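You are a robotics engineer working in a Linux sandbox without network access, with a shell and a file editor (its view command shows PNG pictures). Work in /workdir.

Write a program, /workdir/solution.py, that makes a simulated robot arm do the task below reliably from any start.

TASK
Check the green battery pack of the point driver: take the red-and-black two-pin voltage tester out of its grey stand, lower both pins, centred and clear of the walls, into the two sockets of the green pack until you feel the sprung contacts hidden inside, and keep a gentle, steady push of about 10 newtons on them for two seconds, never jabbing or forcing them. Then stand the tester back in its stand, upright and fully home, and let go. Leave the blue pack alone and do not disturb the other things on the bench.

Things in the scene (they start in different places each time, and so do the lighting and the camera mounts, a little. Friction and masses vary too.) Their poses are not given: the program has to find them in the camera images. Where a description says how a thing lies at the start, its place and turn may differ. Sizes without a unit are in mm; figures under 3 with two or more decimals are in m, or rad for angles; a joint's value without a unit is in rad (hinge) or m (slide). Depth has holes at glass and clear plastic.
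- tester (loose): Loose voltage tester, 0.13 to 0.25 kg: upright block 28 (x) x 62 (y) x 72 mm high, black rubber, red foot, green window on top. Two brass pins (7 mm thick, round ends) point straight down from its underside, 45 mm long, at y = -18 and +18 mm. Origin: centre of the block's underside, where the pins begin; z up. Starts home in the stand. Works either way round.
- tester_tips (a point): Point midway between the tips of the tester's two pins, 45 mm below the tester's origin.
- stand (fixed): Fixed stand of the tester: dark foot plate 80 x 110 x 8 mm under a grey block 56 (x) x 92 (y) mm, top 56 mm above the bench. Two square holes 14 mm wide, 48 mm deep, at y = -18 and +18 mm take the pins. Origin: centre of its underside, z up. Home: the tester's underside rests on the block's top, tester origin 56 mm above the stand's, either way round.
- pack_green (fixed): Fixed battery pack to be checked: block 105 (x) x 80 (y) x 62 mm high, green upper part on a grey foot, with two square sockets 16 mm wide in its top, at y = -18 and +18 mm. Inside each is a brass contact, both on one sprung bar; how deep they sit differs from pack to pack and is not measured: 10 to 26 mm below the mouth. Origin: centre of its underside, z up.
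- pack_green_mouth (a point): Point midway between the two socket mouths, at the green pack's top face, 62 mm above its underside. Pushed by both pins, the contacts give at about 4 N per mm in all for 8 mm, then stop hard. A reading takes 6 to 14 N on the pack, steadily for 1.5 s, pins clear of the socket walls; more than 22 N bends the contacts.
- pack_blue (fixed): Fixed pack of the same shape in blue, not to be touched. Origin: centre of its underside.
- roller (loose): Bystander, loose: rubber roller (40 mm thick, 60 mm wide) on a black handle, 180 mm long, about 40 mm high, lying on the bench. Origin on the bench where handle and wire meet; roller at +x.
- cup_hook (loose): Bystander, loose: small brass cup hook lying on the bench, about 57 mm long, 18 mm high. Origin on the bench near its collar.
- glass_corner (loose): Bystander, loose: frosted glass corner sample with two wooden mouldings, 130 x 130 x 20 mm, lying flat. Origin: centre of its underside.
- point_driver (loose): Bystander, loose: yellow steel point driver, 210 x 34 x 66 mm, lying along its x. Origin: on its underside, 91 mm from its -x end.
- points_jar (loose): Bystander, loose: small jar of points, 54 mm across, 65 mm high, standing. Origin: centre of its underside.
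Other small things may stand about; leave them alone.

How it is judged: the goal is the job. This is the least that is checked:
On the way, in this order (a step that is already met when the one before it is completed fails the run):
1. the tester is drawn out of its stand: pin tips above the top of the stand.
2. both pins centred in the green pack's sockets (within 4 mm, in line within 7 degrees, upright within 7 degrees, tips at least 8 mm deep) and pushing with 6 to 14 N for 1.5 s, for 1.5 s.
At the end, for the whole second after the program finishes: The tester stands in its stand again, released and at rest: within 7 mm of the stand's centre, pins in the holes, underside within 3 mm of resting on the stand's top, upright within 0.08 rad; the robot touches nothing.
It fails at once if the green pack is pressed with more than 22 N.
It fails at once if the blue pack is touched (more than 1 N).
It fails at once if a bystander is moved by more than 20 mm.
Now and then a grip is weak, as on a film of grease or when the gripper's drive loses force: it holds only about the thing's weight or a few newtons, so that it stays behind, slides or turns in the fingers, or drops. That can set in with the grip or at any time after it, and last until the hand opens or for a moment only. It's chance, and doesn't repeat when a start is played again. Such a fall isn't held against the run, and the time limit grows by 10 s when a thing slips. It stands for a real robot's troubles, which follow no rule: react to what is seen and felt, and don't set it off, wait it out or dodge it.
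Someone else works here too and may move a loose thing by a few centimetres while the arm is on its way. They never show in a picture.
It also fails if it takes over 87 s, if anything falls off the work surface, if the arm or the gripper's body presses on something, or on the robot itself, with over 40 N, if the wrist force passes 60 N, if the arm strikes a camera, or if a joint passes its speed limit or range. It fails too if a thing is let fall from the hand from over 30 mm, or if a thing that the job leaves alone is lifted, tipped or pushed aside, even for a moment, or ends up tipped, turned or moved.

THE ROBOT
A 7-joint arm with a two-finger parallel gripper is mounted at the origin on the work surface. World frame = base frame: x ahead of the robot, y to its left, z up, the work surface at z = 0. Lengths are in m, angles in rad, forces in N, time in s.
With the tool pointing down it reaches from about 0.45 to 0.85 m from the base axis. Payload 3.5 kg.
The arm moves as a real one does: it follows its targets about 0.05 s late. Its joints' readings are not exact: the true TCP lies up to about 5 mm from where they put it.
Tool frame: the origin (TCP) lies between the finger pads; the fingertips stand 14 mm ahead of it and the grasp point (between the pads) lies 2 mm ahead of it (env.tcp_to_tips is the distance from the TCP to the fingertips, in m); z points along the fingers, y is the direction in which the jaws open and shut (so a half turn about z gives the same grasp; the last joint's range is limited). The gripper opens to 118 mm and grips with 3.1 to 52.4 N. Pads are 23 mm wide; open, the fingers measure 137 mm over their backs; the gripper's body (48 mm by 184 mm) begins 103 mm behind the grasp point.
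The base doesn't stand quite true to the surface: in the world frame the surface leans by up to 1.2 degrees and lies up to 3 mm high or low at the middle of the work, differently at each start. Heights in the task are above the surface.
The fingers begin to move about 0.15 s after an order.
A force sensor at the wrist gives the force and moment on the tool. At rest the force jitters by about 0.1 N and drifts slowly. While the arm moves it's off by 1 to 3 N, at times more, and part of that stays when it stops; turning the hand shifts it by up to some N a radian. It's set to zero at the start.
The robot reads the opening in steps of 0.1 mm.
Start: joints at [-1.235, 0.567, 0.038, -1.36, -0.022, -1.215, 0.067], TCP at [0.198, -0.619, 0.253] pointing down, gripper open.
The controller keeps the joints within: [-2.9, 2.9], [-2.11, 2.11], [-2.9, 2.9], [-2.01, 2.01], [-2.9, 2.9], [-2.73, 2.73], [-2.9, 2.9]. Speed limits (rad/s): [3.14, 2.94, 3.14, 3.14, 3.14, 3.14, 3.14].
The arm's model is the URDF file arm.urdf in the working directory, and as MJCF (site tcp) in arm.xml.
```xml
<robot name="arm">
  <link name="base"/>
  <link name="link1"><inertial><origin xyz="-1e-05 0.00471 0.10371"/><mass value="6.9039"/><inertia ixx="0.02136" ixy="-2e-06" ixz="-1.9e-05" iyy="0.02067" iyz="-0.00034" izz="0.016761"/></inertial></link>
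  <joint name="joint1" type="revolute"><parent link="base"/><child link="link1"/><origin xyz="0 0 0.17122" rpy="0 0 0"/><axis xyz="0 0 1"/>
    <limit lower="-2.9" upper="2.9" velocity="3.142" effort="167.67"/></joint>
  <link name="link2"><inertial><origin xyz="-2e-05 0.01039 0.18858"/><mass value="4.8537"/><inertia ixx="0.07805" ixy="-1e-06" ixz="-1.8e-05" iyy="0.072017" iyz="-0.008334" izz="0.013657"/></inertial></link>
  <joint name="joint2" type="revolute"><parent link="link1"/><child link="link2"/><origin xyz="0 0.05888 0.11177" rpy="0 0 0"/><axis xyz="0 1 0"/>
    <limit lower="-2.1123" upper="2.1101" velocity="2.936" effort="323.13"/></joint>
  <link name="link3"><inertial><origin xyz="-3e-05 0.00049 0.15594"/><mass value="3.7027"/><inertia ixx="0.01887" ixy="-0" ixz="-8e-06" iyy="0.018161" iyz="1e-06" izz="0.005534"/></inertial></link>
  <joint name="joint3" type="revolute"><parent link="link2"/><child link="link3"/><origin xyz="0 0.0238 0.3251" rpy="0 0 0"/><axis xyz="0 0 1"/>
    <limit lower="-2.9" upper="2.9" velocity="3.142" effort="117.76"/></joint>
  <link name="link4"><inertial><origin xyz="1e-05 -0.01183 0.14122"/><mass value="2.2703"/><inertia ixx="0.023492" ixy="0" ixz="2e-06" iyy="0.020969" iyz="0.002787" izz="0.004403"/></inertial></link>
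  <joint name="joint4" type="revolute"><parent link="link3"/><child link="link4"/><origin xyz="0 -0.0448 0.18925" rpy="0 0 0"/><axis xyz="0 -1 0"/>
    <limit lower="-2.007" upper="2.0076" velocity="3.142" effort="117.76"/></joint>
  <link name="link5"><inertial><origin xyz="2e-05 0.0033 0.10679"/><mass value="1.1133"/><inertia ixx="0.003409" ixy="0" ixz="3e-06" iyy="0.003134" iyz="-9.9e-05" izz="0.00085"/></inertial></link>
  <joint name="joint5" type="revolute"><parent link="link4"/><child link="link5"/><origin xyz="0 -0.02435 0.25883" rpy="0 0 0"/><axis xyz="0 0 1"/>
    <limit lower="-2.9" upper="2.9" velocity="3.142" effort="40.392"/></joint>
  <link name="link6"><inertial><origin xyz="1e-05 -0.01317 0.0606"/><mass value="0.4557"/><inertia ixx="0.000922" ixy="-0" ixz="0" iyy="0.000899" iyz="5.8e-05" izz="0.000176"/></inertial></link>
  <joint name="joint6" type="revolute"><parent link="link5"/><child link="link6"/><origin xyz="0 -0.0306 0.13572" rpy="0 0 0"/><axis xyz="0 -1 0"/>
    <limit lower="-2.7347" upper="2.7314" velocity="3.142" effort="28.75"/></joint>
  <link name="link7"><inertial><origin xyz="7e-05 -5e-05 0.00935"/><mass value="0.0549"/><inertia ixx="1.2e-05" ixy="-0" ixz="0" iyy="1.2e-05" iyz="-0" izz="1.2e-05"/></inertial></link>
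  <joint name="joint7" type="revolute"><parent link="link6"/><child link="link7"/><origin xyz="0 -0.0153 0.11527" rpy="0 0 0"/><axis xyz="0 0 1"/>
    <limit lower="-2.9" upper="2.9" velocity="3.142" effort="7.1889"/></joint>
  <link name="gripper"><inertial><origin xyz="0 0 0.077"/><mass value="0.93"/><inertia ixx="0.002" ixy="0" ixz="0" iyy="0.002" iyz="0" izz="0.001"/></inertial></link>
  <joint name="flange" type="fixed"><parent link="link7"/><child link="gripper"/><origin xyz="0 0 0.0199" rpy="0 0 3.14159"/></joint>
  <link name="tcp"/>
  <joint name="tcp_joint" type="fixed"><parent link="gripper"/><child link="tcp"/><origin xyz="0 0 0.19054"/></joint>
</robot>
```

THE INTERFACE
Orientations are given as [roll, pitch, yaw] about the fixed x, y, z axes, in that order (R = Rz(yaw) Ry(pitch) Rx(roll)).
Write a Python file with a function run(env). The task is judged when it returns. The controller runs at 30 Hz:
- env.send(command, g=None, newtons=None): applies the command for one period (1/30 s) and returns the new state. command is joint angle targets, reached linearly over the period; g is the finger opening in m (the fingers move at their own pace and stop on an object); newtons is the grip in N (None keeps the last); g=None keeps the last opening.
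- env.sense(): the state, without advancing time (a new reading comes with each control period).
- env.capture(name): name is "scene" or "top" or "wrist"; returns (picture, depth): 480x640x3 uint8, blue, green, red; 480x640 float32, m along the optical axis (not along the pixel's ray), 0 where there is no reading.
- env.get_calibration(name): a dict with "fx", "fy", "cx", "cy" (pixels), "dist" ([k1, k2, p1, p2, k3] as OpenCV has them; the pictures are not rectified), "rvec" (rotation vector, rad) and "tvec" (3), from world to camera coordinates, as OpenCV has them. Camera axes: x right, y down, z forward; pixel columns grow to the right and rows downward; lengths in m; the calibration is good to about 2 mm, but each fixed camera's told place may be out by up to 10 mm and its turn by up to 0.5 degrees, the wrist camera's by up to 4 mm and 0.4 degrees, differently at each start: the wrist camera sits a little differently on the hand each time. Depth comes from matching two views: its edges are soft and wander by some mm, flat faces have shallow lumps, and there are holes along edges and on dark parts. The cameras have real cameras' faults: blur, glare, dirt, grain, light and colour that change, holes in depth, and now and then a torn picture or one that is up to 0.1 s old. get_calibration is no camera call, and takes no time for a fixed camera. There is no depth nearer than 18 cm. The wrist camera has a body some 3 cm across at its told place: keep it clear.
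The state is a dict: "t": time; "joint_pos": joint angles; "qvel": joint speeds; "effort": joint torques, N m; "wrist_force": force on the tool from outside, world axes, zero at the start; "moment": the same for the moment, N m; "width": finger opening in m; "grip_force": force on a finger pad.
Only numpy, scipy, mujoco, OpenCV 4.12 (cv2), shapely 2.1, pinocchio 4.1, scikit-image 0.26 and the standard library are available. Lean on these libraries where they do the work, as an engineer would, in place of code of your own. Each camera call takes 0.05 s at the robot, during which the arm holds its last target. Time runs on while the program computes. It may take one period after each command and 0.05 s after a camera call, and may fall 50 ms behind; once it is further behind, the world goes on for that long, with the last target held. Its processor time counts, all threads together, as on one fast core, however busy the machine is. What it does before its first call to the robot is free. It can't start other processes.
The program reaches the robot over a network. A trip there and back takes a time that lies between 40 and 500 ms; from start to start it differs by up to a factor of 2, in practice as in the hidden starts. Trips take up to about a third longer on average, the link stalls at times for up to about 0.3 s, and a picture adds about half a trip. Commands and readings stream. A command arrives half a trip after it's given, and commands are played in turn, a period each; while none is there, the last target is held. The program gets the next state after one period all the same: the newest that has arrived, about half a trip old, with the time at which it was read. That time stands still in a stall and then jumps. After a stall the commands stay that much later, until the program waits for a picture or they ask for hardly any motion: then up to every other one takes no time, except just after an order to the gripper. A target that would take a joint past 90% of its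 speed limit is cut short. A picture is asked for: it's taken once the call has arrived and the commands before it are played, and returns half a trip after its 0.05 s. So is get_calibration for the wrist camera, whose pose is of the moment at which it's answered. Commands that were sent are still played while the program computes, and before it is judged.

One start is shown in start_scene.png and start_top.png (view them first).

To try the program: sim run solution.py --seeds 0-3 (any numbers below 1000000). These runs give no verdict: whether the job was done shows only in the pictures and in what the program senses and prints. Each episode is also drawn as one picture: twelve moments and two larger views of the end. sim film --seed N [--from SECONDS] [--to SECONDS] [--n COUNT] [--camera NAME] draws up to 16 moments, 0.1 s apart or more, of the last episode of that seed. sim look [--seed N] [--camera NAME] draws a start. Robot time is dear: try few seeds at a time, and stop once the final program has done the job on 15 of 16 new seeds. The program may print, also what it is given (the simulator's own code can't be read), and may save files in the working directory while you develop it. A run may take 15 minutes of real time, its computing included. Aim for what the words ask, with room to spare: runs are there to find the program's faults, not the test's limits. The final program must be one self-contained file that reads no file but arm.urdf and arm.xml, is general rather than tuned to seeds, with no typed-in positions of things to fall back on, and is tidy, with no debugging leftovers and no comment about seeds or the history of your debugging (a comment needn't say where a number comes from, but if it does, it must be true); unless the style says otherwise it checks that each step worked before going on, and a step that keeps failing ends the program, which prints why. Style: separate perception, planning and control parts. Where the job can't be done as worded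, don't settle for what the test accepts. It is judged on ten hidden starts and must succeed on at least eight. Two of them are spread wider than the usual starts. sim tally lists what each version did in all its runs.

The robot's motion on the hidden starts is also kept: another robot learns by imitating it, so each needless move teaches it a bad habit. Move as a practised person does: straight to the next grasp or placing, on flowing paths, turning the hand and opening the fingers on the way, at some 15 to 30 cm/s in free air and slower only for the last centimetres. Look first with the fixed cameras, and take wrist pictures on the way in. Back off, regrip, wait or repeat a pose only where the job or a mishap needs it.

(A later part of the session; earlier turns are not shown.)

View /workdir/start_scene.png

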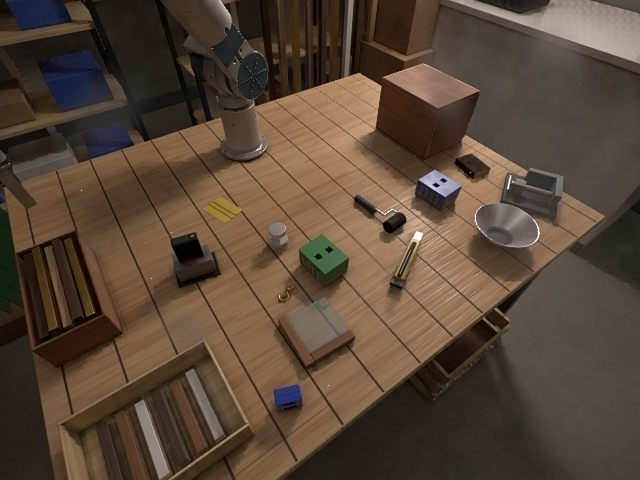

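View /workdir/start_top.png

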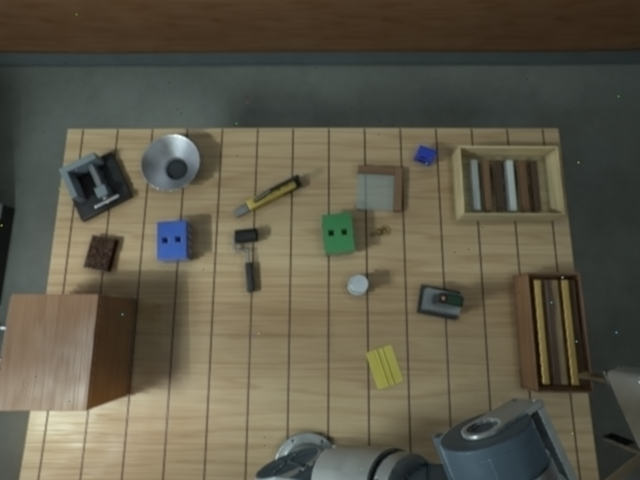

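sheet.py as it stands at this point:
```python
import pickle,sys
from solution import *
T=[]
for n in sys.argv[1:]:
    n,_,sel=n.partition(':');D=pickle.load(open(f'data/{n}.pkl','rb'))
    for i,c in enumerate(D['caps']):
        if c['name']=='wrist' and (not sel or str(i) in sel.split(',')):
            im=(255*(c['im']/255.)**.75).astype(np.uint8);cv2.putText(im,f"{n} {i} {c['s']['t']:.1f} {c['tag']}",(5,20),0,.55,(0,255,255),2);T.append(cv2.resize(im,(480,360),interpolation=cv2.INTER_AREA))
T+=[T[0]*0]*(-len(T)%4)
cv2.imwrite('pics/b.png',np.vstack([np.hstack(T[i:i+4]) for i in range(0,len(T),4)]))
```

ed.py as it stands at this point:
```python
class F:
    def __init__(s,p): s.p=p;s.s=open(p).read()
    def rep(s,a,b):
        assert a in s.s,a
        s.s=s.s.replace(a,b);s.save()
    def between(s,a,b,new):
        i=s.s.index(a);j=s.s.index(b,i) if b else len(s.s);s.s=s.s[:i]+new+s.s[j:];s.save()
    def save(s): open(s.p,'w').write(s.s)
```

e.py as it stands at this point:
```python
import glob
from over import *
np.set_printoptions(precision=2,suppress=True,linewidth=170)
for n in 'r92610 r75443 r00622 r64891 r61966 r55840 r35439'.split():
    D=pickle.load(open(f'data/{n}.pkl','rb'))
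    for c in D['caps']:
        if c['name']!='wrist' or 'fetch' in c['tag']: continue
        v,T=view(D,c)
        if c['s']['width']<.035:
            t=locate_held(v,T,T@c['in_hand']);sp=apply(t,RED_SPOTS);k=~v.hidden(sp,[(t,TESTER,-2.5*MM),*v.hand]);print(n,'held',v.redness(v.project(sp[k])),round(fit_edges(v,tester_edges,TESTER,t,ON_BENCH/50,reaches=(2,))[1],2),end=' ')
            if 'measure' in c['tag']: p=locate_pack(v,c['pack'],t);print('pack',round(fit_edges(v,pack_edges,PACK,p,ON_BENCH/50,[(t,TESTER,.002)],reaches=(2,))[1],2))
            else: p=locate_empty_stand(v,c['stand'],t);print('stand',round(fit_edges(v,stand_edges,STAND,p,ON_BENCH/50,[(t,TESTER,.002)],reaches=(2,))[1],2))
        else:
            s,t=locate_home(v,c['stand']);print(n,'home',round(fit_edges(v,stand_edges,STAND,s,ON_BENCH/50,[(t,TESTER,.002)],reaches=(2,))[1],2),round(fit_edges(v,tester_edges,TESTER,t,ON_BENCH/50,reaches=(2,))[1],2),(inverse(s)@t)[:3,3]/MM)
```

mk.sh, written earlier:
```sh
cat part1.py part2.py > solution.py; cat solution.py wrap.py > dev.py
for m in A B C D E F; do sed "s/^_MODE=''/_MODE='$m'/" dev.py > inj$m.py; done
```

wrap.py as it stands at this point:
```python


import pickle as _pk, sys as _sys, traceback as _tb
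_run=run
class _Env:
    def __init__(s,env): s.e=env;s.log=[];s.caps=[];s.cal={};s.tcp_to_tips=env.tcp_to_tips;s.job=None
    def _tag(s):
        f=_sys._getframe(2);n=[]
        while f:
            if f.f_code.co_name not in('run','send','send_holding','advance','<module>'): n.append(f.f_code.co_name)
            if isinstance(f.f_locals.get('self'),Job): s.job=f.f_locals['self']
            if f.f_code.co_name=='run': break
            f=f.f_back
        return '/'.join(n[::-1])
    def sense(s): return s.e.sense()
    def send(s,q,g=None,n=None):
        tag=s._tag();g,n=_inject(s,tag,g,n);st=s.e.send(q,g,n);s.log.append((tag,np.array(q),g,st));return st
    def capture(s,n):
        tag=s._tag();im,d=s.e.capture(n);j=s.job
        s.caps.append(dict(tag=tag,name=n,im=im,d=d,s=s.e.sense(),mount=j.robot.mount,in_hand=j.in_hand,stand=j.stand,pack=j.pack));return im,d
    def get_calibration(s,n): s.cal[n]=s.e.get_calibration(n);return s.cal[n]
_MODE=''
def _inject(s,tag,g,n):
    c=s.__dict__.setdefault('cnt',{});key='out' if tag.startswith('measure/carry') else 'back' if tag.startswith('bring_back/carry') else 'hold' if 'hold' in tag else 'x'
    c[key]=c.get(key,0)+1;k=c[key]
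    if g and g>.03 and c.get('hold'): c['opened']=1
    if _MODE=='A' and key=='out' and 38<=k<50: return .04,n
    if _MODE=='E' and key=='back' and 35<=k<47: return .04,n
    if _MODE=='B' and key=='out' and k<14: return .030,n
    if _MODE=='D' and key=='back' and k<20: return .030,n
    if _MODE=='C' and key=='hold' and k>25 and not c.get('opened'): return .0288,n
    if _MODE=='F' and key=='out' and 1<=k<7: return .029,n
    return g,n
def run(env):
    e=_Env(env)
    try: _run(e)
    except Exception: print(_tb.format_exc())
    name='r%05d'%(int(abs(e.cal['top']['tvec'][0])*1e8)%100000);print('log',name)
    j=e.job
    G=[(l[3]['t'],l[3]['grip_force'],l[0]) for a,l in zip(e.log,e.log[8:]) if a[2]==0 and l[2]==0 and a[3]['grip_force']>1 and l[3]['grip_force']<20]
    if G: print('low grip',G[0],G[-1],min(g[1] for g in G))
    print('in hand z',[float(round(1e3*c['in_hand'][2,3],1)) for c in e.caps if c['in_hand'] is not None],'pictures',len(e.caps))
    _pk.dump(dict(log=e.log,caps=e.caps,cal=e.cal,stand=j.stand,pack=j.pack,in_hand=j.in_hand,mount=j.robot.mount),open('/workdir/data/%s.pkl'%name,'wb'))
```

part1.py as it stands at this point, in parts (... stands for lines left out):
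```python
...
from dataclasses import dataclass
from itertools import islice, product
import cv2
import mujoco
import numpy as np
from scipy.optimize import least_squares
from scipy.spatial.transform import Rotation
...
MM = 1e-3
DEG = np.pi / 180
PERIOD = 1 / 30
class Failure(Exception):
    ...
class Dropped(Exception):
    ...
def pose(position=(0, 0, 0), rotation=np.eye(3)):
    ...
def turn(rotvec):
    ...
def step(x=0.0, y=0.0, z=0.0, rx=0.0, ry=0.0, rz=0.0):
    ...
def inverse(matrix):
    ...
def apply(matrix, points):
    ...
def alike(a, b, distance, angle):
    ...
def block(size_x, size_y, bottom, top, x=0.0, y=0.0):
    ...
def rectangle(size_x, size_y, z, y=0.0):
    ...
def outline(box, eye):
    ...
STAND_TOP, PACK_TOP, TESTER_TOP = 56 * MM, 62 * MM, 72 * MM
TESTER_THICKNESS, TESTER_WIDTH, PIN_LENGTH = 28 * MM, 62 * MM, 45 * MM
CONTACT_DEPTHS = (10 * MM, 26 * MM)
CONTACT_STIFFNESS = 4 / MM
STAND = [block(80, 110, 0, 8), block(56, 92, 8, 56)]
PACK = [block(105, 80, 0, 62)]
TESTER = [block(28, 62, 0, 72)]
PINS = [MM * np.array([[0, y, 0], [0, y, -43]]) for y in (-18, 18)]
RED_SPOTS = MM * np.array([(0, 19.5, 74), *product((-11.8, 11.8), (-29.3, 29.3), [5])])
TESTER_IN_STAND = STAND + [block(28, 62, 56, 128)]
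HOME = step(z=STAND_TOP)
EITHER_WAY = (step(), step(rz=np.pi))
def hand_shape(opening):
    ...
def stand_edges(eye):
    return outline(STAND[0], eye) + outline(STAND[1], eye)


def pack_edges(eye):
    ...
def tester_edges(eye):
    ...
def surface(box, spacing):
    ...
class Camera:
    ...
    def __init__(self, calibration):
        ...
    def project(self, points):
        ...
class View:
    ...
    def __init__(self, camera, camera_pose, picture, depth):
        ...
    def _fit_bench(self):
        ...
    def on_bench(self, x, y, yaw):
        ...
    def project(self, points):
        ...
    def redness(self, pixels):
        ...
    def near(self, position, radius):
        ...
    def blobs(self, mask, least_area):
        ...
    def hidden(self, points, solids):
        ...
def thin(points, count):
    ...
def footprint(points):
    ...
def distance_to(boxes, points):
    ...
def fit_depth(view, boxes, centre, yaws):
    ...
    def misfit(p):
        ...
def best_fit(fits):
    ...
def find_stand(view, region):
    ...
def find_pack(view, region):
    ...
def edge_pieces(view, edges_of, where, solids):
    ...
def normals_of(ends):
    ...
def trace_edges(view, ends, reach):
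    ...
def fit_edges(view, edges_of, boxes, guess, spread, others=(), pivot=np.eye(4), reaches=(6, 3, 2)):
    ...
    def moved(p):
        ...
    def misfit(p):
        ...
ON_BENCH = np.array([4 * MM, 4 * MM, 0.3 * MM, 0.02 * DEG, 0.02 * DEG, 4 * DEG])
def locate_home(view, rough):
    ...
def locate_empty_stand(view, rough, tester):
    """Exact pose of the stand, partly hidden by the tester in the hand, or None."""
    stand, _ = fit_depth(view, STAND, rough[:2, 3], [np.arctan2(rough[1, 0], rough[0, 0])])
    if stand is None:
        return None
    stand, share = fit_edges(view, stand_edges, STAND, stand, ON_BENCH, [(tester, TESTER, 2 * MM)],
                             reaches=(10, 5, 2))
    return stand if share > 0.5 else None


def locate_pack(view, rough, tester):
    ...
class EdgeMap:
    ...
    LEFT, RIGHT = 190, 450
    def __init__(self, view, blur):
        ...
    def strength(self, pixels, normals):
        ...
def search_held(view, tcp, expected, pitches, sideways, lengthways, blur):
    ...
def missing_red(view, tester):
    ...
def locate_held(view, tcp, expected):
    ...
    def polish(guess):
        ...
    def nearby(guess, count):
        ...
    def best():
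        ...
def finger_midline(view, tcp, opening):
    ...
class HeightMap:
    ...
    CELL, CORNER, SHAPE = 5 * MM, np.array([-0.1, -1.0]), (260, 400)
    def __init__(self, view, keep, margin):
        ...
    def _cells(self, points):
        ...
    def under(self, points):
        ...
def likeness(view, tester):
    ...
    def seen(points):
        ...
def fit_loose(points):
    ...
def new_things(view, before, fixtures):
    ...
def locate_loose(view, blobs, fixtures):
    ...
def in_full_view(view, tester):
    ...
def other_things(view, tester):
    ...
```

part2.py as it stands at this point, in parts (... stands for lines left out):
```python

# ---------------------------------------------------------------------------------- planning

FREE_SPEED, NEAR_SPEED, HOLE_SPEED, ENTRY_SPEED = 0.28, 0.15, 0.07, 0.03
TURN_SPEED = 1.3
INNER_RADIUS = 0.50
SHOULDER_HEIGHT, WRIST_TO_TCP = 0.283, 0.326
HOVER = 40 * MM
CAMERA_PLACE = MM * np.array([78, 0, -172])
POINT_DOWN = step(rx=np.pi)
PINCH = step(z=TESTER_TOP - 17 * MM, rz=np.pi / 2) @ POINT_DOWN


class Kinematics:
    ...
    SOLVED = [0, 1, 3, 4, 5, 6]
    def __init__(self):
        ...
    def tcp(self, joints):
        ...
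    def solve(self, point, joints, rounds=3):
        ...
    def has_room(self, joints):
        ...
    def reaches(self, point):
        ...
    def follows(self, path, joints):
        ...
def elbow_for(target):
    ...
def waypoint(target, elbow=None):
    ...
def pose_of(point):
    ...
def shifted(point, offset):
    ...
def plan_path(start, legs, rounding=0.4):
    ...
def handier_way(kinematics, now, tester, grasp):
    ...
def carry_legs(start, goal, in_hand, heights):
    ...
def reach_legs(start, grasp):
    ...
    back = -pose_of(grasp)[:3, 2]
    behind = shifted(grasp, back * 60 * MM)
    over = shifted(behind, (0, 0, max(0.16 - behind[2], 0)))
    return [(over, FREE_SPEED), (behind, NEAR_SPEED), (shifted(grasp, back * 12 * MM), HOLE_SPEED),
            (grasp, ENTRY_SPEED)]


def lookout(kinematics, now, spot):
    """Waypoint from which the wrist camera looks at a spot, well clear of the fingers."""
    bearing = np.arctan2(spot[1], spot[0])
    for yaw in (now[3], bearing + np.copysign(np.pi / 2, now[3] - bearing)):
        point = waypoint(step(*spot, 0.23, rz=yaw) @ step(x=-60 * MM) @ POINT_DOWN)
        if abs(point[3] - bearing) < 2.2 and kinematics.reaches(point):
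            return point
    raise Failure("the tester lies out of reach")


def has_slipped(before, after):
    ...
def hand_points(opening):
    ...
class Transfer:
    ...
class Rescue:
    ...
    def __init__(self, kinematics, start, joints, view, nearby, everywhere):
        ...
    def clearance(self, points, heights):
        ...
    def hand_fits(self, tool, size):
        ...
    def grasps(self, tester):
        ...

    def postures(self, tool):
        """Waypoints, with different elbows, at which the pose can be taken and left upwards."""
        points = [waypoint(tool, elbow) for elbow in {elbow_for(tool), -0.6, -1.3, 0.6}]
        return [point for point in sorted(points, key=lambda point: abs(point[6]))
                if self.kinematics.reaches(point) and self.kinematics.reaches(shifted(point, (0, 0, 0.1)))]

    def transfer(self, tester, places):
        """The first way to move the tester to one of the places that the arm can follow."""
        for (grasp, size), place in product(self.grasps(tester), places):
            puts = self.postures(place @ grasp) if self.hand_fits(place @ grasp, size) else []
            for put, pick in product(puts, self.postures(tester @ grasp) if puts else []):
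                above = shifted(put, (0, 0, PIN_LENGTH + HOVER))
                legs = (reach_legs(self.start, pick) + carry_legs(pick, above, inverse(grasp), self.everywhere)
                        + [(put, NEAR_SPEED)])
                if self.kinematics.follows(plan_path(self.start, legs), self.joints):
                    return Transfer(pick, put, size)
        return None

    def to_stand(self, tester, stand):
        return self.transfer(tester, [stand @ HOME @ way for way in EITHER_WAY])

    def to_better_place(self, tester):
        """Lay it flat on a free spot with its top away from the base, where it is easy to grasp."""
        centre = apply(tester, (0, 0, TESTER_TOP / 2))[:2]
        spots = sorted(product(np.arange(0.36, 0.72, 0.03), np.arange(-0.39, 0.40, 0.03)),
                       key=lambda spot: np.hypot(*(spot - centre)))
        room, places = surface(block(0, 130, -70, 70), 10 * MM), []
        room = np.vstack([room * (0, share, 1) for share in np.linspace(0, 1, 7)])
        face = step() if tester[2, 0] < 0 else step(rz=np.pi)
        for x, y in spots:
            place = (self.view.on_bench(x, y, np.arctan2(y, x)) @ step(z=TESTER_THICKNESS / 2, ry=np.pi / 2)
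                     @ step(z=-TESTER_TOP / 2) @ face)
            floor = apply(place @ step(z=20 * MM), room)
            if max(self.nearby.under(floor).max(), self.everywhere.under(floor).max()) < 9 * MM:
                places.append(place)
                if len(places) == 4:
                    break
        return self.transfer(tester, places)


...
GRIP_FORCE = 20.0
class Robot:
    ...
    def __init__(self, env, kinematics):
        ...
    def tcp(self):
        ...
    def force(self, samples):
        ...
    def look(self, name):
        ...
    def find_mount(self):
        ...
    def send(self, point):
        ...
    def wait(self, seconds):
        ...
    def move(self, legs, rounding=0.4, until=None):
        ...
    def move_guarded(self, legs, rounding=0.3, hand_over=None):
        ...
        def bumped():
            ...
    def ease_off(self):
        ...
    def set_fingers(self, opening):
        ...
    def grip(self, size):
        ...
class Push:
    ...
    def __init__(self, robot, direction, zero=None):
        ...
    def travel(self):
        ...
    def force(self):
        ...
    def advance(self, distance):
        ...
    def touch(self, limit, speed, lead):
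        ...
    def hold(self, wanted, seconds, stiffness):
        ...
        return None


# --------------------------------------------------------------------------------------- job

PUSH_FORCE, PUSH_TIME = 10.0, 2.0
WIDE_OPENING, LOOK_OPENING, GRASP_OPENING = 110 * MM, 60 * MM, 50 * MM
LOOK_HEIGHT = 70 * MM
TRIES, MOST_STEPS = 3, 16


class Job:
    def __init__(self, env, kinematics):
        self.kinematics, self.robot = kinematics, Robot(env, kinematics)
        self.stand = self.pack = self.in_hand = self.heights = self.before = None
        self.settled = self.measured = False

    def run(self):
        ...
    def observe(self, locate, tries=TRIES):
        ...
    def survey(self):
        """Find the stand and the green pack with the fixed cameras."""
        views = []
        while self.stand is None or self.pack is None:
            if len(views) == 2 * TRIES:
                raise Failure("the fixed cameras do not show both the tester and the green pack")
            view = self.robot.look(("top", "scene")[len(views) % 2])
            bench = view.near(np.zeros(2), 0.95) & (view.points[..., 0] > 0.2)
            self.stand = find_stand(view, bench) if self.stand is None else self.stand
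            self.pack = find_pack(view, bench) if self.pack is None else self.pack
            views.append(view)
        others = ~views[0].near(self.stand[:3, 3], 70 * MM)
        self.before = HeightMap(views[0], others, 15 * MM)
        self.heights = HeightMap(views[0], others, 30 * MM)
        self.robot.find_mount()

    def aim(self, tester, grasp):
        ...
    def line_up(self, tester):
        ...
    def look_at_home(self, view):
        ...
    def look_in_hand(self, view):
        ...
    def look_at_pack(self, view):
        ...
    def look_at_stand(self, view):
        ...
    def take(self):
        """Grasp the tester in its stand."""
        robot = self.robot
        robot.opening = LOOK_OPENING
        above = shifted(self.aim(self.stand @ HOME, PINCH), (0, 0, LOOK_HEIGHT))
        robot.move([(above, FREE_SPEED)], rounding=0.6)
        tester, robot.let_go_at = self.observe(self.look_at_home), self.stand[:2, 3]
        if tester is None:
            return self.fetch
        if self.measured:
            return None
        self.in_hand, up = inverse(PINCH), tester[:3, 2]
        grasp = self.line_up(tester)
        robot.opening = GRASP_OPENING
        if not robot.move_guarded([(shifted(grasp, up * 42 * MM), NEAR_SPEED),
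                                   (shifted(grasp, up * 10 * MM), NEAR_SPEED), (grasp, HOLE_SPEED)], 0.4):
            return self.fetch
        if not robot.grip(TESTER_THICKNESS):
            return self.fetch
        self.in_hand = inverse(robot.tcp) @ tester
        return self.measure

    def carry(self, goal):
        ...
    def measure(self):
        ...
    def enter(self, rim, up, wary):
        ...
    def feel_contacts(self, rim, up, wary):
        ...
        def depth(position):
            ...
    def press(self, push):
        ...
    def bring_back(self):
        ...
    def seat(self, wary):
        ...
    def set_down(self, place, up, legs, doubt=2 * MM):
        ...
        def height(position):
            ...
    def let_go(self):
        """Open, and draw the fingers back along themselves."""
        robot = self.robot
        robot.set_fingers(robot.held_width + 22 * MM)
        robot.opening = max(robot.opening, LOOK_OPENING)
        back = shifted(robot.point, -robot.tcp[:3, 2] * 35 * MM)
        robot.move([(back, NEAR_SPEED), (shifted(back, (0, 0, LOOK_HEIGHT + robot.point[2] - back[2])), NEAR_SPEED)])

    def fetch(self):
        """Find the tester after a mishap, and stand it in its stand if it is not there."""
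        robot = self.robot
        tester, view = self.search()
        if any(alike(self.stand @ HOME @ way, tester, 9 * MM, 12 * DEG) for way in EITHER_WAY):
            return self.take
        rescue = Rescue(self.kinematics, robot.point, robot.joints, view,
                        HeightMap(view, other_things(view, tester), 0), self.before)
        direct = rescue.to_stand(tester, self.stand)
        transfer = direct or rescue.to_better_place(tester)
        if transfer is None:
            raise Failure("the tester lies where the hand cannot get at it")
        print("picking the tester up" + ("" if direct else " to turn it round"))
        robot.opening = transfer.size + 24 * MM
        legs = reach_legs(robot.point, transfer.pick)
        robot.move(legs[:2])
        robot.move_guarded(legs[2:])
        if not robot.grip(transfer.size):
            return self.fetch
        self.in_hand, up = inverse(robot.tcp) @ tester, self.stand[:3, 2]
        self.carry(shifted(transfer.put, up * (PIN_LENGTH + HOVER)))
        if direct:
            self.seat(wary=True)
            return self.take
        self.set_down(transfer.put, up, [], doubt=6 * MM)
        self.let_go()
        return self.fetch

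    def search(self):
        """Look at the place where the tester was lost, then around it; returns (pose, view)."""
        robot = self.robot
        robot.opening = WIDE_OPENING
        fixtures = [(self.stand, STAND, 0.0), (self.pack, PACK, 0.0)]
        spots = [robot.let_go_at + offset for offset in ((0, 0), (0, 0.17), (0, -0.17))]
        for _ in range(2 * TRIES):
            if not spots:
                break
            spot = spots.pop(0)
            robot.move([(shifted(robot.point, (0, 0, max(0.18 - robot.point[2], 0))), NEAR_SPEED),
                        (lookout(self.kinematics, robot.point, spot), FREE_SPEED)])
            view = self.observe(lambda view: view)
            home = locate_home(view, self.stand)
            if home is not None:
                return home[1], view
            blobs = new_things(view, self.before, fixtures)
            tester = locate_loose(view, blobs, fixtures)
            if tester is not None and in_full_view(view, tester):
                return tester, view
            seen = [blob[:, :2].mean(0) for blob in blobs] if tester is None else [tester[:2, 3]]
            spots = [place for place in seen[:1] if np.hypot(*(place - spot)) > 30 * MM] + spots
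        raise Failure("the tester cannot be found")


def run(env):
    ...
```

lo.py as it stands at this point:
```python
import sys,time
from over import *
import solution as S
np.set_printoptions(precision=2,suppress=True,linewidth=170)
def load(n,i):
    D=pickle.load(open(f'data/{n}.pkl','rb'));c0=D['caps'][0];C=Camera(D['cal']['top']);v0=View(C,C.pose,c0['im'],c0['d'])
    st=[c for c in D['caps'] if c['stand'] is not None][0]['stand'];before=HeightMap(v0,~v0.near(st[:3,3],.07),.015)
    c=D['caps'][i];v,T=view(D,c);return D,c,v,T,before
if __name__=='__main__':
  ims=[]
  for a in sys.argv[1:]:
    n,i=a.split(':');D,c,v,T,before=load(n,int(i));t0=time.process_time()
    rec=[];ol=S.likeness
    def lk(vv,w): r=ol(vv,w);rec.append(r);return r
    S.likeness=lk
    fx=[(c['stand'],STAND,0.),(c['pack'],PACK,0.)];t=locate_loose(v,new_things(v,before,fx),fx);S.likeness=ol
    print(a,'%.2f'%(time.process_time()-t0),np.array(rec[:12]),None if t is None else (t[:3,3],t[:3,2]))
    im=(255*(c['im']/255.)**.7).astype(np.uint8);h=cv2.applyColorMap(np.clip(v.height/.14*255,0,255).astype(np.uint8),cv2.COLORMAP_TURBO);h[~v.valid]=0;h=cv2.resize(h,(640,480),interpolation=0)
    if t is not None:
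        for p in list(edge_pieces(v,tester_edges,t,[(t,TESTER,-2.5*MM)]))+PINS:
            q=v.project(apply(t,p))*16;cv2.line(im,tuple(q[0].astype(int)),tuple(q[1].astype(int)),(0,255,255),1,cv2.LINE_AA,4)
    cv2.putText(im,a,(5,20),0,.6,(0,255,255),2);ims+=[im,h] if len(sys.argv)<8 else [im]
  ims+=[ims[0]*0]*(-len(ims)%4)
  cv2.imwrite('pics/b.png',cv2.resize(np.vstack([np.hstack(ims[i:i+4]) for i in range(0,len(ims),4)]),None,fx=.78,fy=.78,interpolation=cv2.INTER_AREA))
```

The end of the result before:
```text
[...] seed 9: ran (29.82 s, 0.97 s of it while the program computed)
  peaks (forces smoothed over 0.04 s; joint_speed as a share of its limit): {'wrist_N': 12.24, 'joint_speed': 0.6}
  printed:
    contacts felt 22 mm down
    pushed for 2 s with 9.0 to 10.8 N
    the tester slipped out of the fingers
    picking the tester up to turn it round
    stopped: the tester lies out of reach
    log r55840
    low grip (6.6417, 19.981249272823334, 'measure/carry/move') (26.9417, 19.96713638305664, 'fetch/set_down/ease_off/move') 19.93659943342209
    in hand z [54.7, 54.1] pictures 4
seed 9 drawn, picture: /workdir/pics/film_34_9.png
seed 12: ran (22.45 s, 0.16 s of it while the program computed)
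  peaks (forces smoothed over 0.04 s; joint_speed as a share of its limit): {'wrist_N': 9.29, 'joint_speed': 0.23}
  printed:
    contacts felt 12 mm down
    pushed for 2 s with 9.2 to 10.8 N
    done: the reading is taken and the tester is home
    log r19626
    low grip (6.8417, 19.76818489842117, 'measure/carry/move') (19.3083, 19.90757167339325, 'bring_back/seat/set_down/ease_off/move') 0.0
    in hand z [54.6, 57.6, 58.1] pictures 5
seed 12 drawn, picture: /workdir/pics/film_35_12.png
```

```bash
cd /workdir; sed -i "s/l\[3\]\['grip_force'\]<20/l[3]['grip_force']<15/" wrap.py; python sheet.py r92024:2,3,4,5,6,7 r00241:2 r19608:3,4 r89511:3,4,5,6,7 r55840:3; python plot.py r92024 r55840
```

View /workdir/pics/b.png

View /workdir/pics/a.png

View /workdir/pics/film_29_5.png

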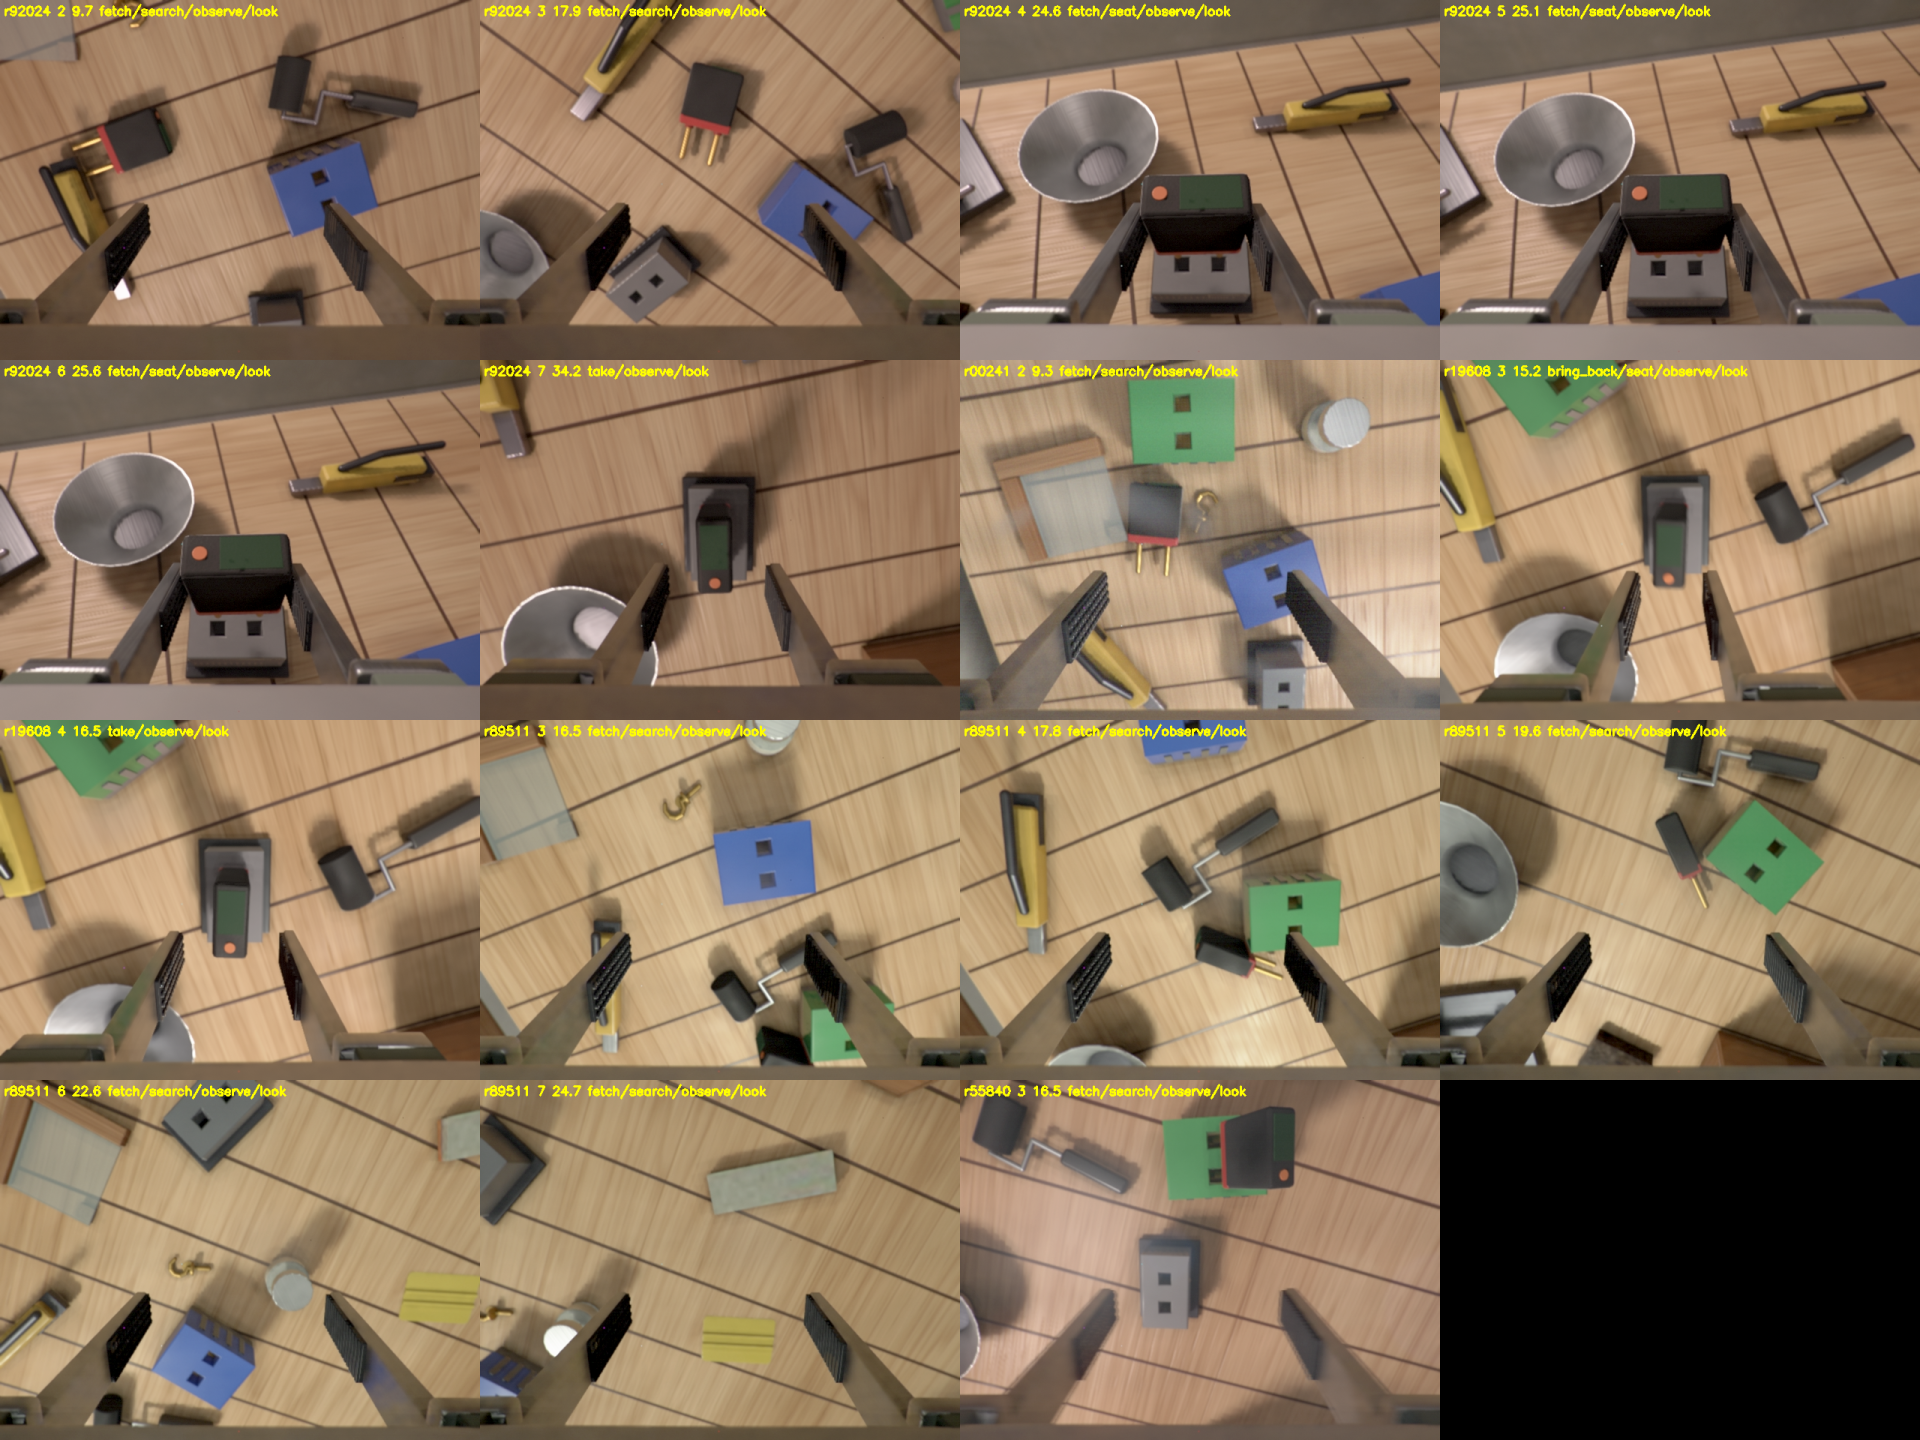

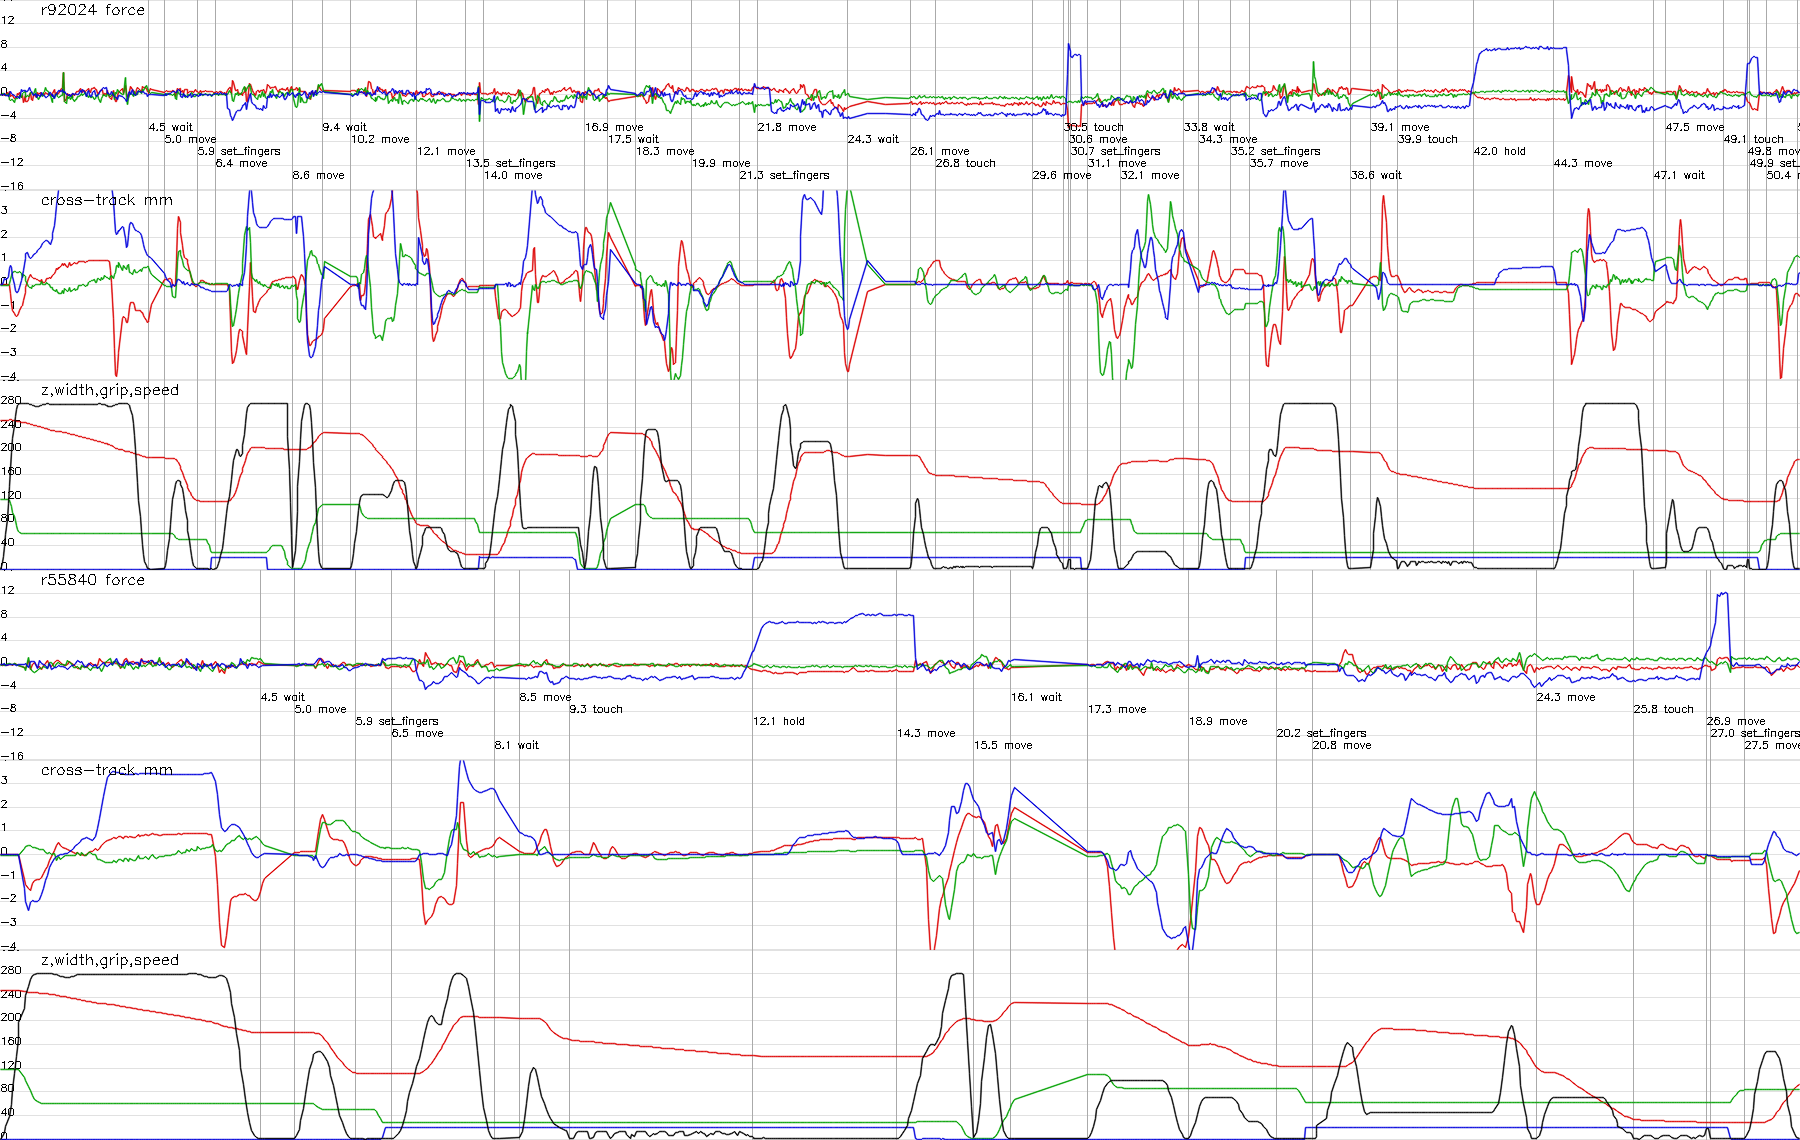

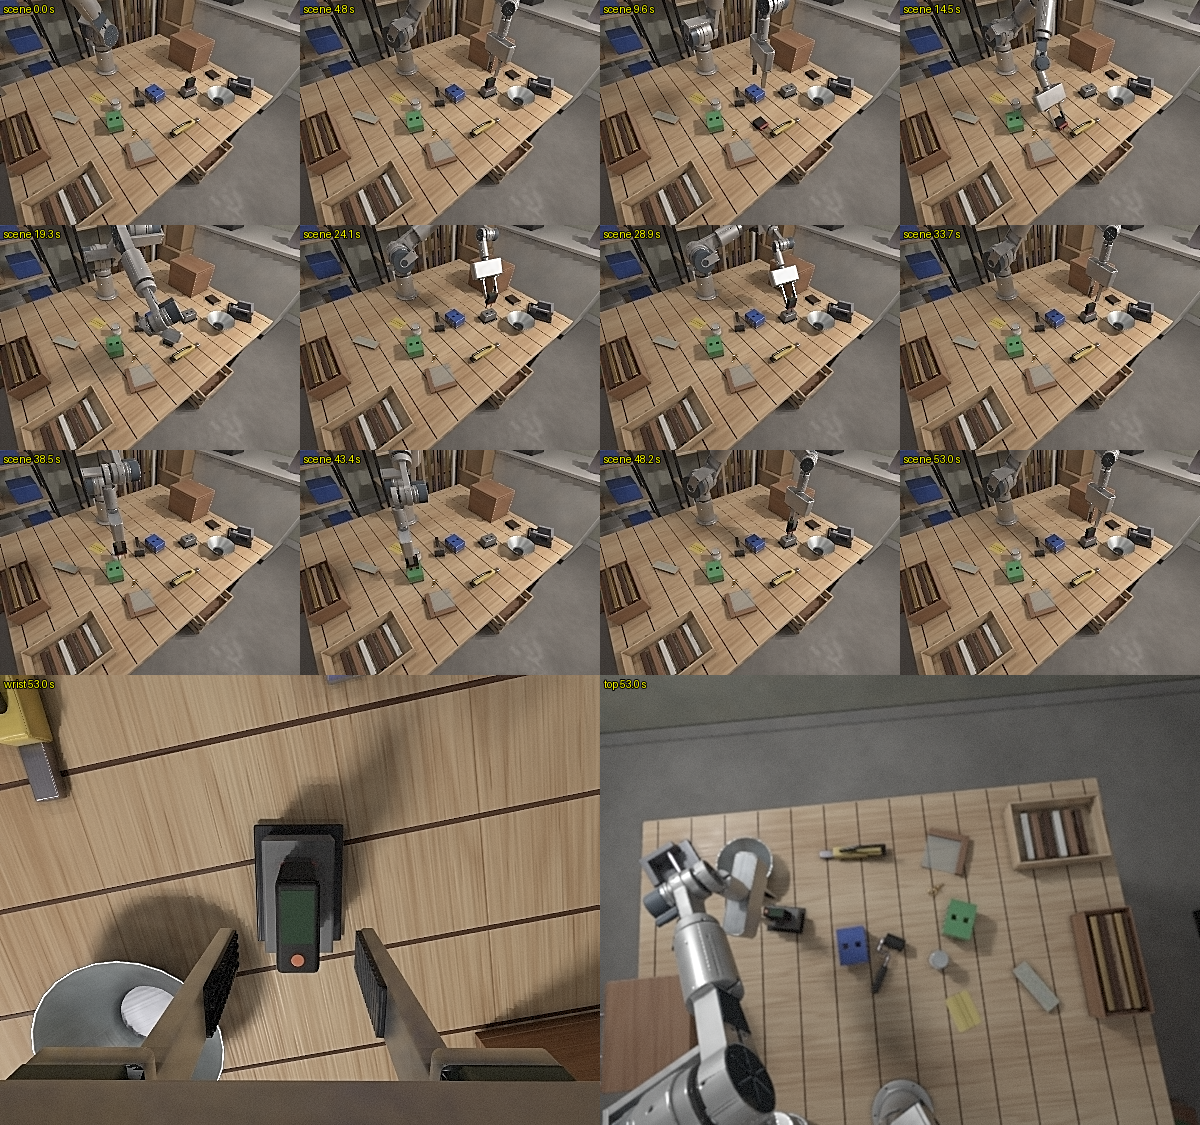

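```bash
cd /workdir; python - <<'E'
from ed import F
f=F('part1.py')
f.rep("    return outline(STAND[0], eye) + outline(STAND[1], eye)","    holes = rectangle(14, 14, 56, y=-18) + rectangle(14, 14, 56, y=18)\n    return outline(STAND[0], eye) + outline(STAND[1], eye) + holes")
f.between("    stand, _ = fit_depth(view, STAND","    return stand if share","""    stand = view.on_bench(*rough[:2, 3], np.arctan2(rough[1, 0], rough[0, 0]))
    stand, share = fit_edges(view, stand_edges, STAND, stand, ON_BENCH, [(tester, TESTER, 2 * MM)],
                             reaches=(10, 5, 2))
""")
f.rep("    return stand if share > 0.5 else None","    return stand if share > 0.6 else None")
f=F('part2.py')
f.between("    for yaw in (now[3], bearing","    raise Failure(\"the tester lies out","""    spot = spot * np.clip(np.hypot(*spot), 0.45, 0.8) / np.hypot(*spot)
    for yaw in (now[3], bearing + np.copysign(np.pi / 2, now[3] - bearing)):
        point = waypoint(step(*spot, 0.23, rz=yaw) @ step(x=-60 * MM) @ POINT_DOWN)
        if abs(point[3] - bearing) < 2.2 and kinematics.reaches(point):
            return point
""")
f.rep("""        self.before = HeightMap(views[0], others, 15 * MM)
        self.heights = HeightMap(views[0], others, 30 * MM)
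""","""        self.heights = HeightMap(views[0], others, 20 * MM)
        self.bystanders = HeightMap(views[0], others & ~views[0].near(self.pack[:3, 3], 75 * MM), 10 * MM)
""")
f.rep("self.heights = self.before = None","self.heights = self.bystanders = None")
f.rep("0), self.before)","0), self.heights)")
f.rep("new_things(view, self.before,","new_things(view, self.bystanders,")
f.rep("""                        + [(put, NEAR_SPEED)])
""","""                        + [(put, NEAR_SPEED)] + leave_legs(put) + [(afterwards(place), FREE_SPEED)])
""")
f.rep('''    def transfer(self, tester, places):
        """The first way to move the tester to one of the places that the arm can follow."""''','''    def transfer(self, tester, places, afterwards):
        """The first way to one of the places, and on to afterwards(place, put), that the arm can follow."""''')
f.rep("afterwards(place), FREE","afterwards(place, put), FREE")
f.rep("        return self.transfer(tester, [stand @ HOME @ way for way in EITHER_WAY])","        return self.transfer(tester, [stand @ HOME @ way for way in EITHER_WAY],\n                             lambda _, put: above_home(self.kinematics, put, stand))")
f.rep("        return self.transfer(tester, places)","        return self.transfer(tester, places, lambda place, put: lookout(self.kinematics, put, place[:2, 3]))")
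f.rep("def lookout(",'''def leave_legs(start):
    """Back along the fingers, and up."""
    back = shifted(start, -pose_of(start)[:3, 2] * 35 * MM)
    return [(back, NEAR_SPEED), (shifted(back, (0, 0, start[2] + LOOK_HEIGHT - back[2])), NEAR_SPEED)]


def above_home(kinematics, now, stand):
    return shifted(handier_way(kinematics, now, stand @ HOME, PINCH), (0, 0, LOOK_HEIGHT))


def lookout(''')
f.rep("LOOK_HEIGHT = 70 * MM\n","")
f.rep("HOVER = 40 * MM","HOVER, LOOK_HEIGHT = 40 * MM, 70 * MM")
f.between("        back = shifted(robot.point, -robot.tcp","    def fetch","        robot.move(leave_legs(robot.point))\n\n")
f.rep("""        above = shifted(self.aim(self.stand @ HOME, PINCH), (0, 0, LOOK_HEIGHT))
        robot.move([(above, FREE_SPEED)], rounding=0.6)""","""        robot.move([(above_home(self.kinematics, robot.point, self.stand), FREE_SPEED)], rounding=0.6)""")
f.rep("np.arange(0.36, 0.72, 0.03)","np.arange(0.42, 0.72, 0.03)")
f=F('lo.py')
f.rep("before=HeightMap(v0,~v0.near(st[:3,3],.07),.015)","pk=[c for c in D['caps'] if c['stand'] is not None][0]['pack'];before=HeightMap(v0,~v0.near(st[:3,3],.07)&~v0.near(pk[:3,3],.075),.01);D['heights']=HeightMap(v0,~v0.near(st[:3,3],.07),.02)")
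E
sh mk.sh; cat > e.py <<'E'
from lo import *
ln=lambda p:round(np.degrees(np.arccos(-pose_of(p)[2,2])))
for n,i in (('r55840',3),('r89511',5),('r89511',4),('r00241',2),('r92024',2),('r92024',3),('r50673',3)):
    D,c,v,T,before=load(n,i);fx=[(c['stand'],STAND,0.),(c['pack'],PACK,0.)];t=locate_loose(v,new_things(v,before,fx),fx)
    if t is None: print(n,i,None);continue
    q=c['s']['joint_pos'];R=Rescue(K,waypoint(T,q[2]),q,v,HeightMap(v,other_things(v,t),0),D['heights'])
    G=R.grasps(t);print(n,i,in_full_view(v,t),len(G),[(int(s*1e3),ln(waypoint(t@g)),len(R.postures(t@g)),[(int(R.hand_fits(c['stand']@HOME@w@g,s)),len(R.postures(c['stand']@HOME@w@g))) for w in EITHER_WAY]) for g,s in G[:9]])
    p=R.to_stand(t,c['stand']);print('  direct',p and (ln(p.pick),ln(p.put)));p=R.to_better_place(t);print('  turn',p and (ln(p.pick),ln(p.put),p.put[:3]))
D=pickle.load(open('data/r92024.pkl','rb'))
for i in (4,5,6,9):
    c=D['caps'][i];v,T=view(D,c);t=locate_held(v,T,T@c['in_hand']);s=locate_empty_stand(v,c['stand'],t);print(None if s is None else (inverse(c['stand'])@s)[:3,3]/MM)
E
OMP_NUM_THREADS=1 python e.py
```

```text
r55840 3 True 33 [(62, 12, 2, [(1, 4), (1, 0)]), (62, 19, 0, [(1, 4), (1, 1)]), (62, 19, 0, [(1, 1), (1, 3)]), (62, 5, 3, [(0, 4), (1, 0)]), (62, 27, 0, [(1, 4), (1, 1)]), (62, 27, 0, [(1, 1), (1, 4)]), (28, 28, 0, [(1, 4), (1, 4)]), (62, 3, 3, [(0, 4), (1, 0)]), (28, 30, 0, [(1, 4), (1, 4)])]
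  direct None
  turn (48, 15, array([ 0.57, -0.09,  0.03]))
r89511 5 None
r89511 4 None
r00241 2 True 0 []
  direct None
  turn None
r92024 2 True 16 [(62, 43, 2, [(1, 3), (1, 1)]), (62, 43, 2, [(1, 4), (1, 0)]), (62, 50, 0, [(1, 4), (1, 0)]), (62, 35, 3, [(1, 4), (1, 1)]), (62, 35, 3, [(1, 4), (1, 0)]), (62, 58, 0, [(1, 4), (1, 1)]), (62, 28, 3, [(1, 4), (1, 1)]), (62, 28, 3, [(1, 4), (1, 0)]), (62, 20, 2, [(1, 1), (1, 0)])]
  direct (35, 53)
  turn (35, 37, array([ 0.67, -0.  ,  0.02]))
r92024 3 True 15 [(62, 46, 4, [(1, 0), (1, 4)]), (62, 46, 4, [(1, 1), (1, 3)]), (62, 38, 4, [(1, 0), (1, 4)]), (62, 38, 4, [(1, 1), (1, 4)]), (62, 53, 4, [(1, 0), (1, 4)]), (62, 31, 4, [(1, 0), (1, 4)]), (62, 31, 4, [(1, 1), (1, 4)]), (62, 23, 4, [(1, 0), (1, 0)]), (62, 23, 4, [(1, 0), (1, 0)])]
  direct (46, 45)
  turn (38, 37, array([0.67, 0.06, 0.02]))
r50673 3 False 8 [(62, 20, 0, [(0, 0), (1, 0)]), (62, 20, 0, [(1, 0), (1, 0)]), (62, 13, 0, [(0, 0), (0, 0)]), (62, 13, 0, [(1, 0), (1, 0)]), (62, 6, 0, [(0, 0), (0, 0)]), (62, 6, 0, [(0, 0), (1, 0)]), (62, 4, 2, [(0, 0), (0, 0)]), (62, 4, 2, [(0, 0), (0, 0)])]
  direct None
  turn (4, 0, array([0.42, 0.27, 0.03]))
Traceback (most recent call last):
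  File "/workdir/e.py", line 11, in <module>
    c=D['caps'][i];v,T=view(D,c);t=locate_held(v,T,T@c['in_hand']);s=locate_empty_stand(v,c['stand'],t);print(None if s is None else (inverse(c['stand'])@s)[:3,3]/MM)
                                                                     ~~~~~~~~~~~~~~~~~~^^^^^^^^^^^^^^^^
  File "/workdir/solution.py", line 384, in locate_empty_stand
    stand, share = fit_edges(view, stand_edges, STAND, stand, ON_BENCH, [(tester, TESTER, 2 * MM)],
                   ~~~~~~~~~^^^^^^^^^^^^^^^^^^^^^^^^^^^^^^^^^^^^^^^^^^^^^^^^^^^^^^^^^^^^^^^^^^^^^^^
  File "/workdir/solution.py", line 352, in fit_edges
    pieces = edge_pieces(view, edges_of, guess, [(guess, boxes, -2.5 * MM), *view.hand, *others])
  File "/workdir/solution.py", line 307, in edge_pieces
    unseen = view.hidden(ends, solids) | (np.abs(pixels - (320, 240)) > (310, 230)).any(1)
             ~~~~~~~~~~~^^^^^^^^^^^^^^
  File "/workdir/solution.py", line 222, in hidden
    eye = apply(inverse(where), self.eye)
                ~~~~~~~^^^^^^^
  File "/workdir/solution.py", line 45, in inverse
    return pose(-matrix[:3, :3].T @ matrix[:3, 3], matrix[:3, :3].T)
                 ~~~~~~^^^^^^^^
TypeError: 'NoneType' object is not subscriptable
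```

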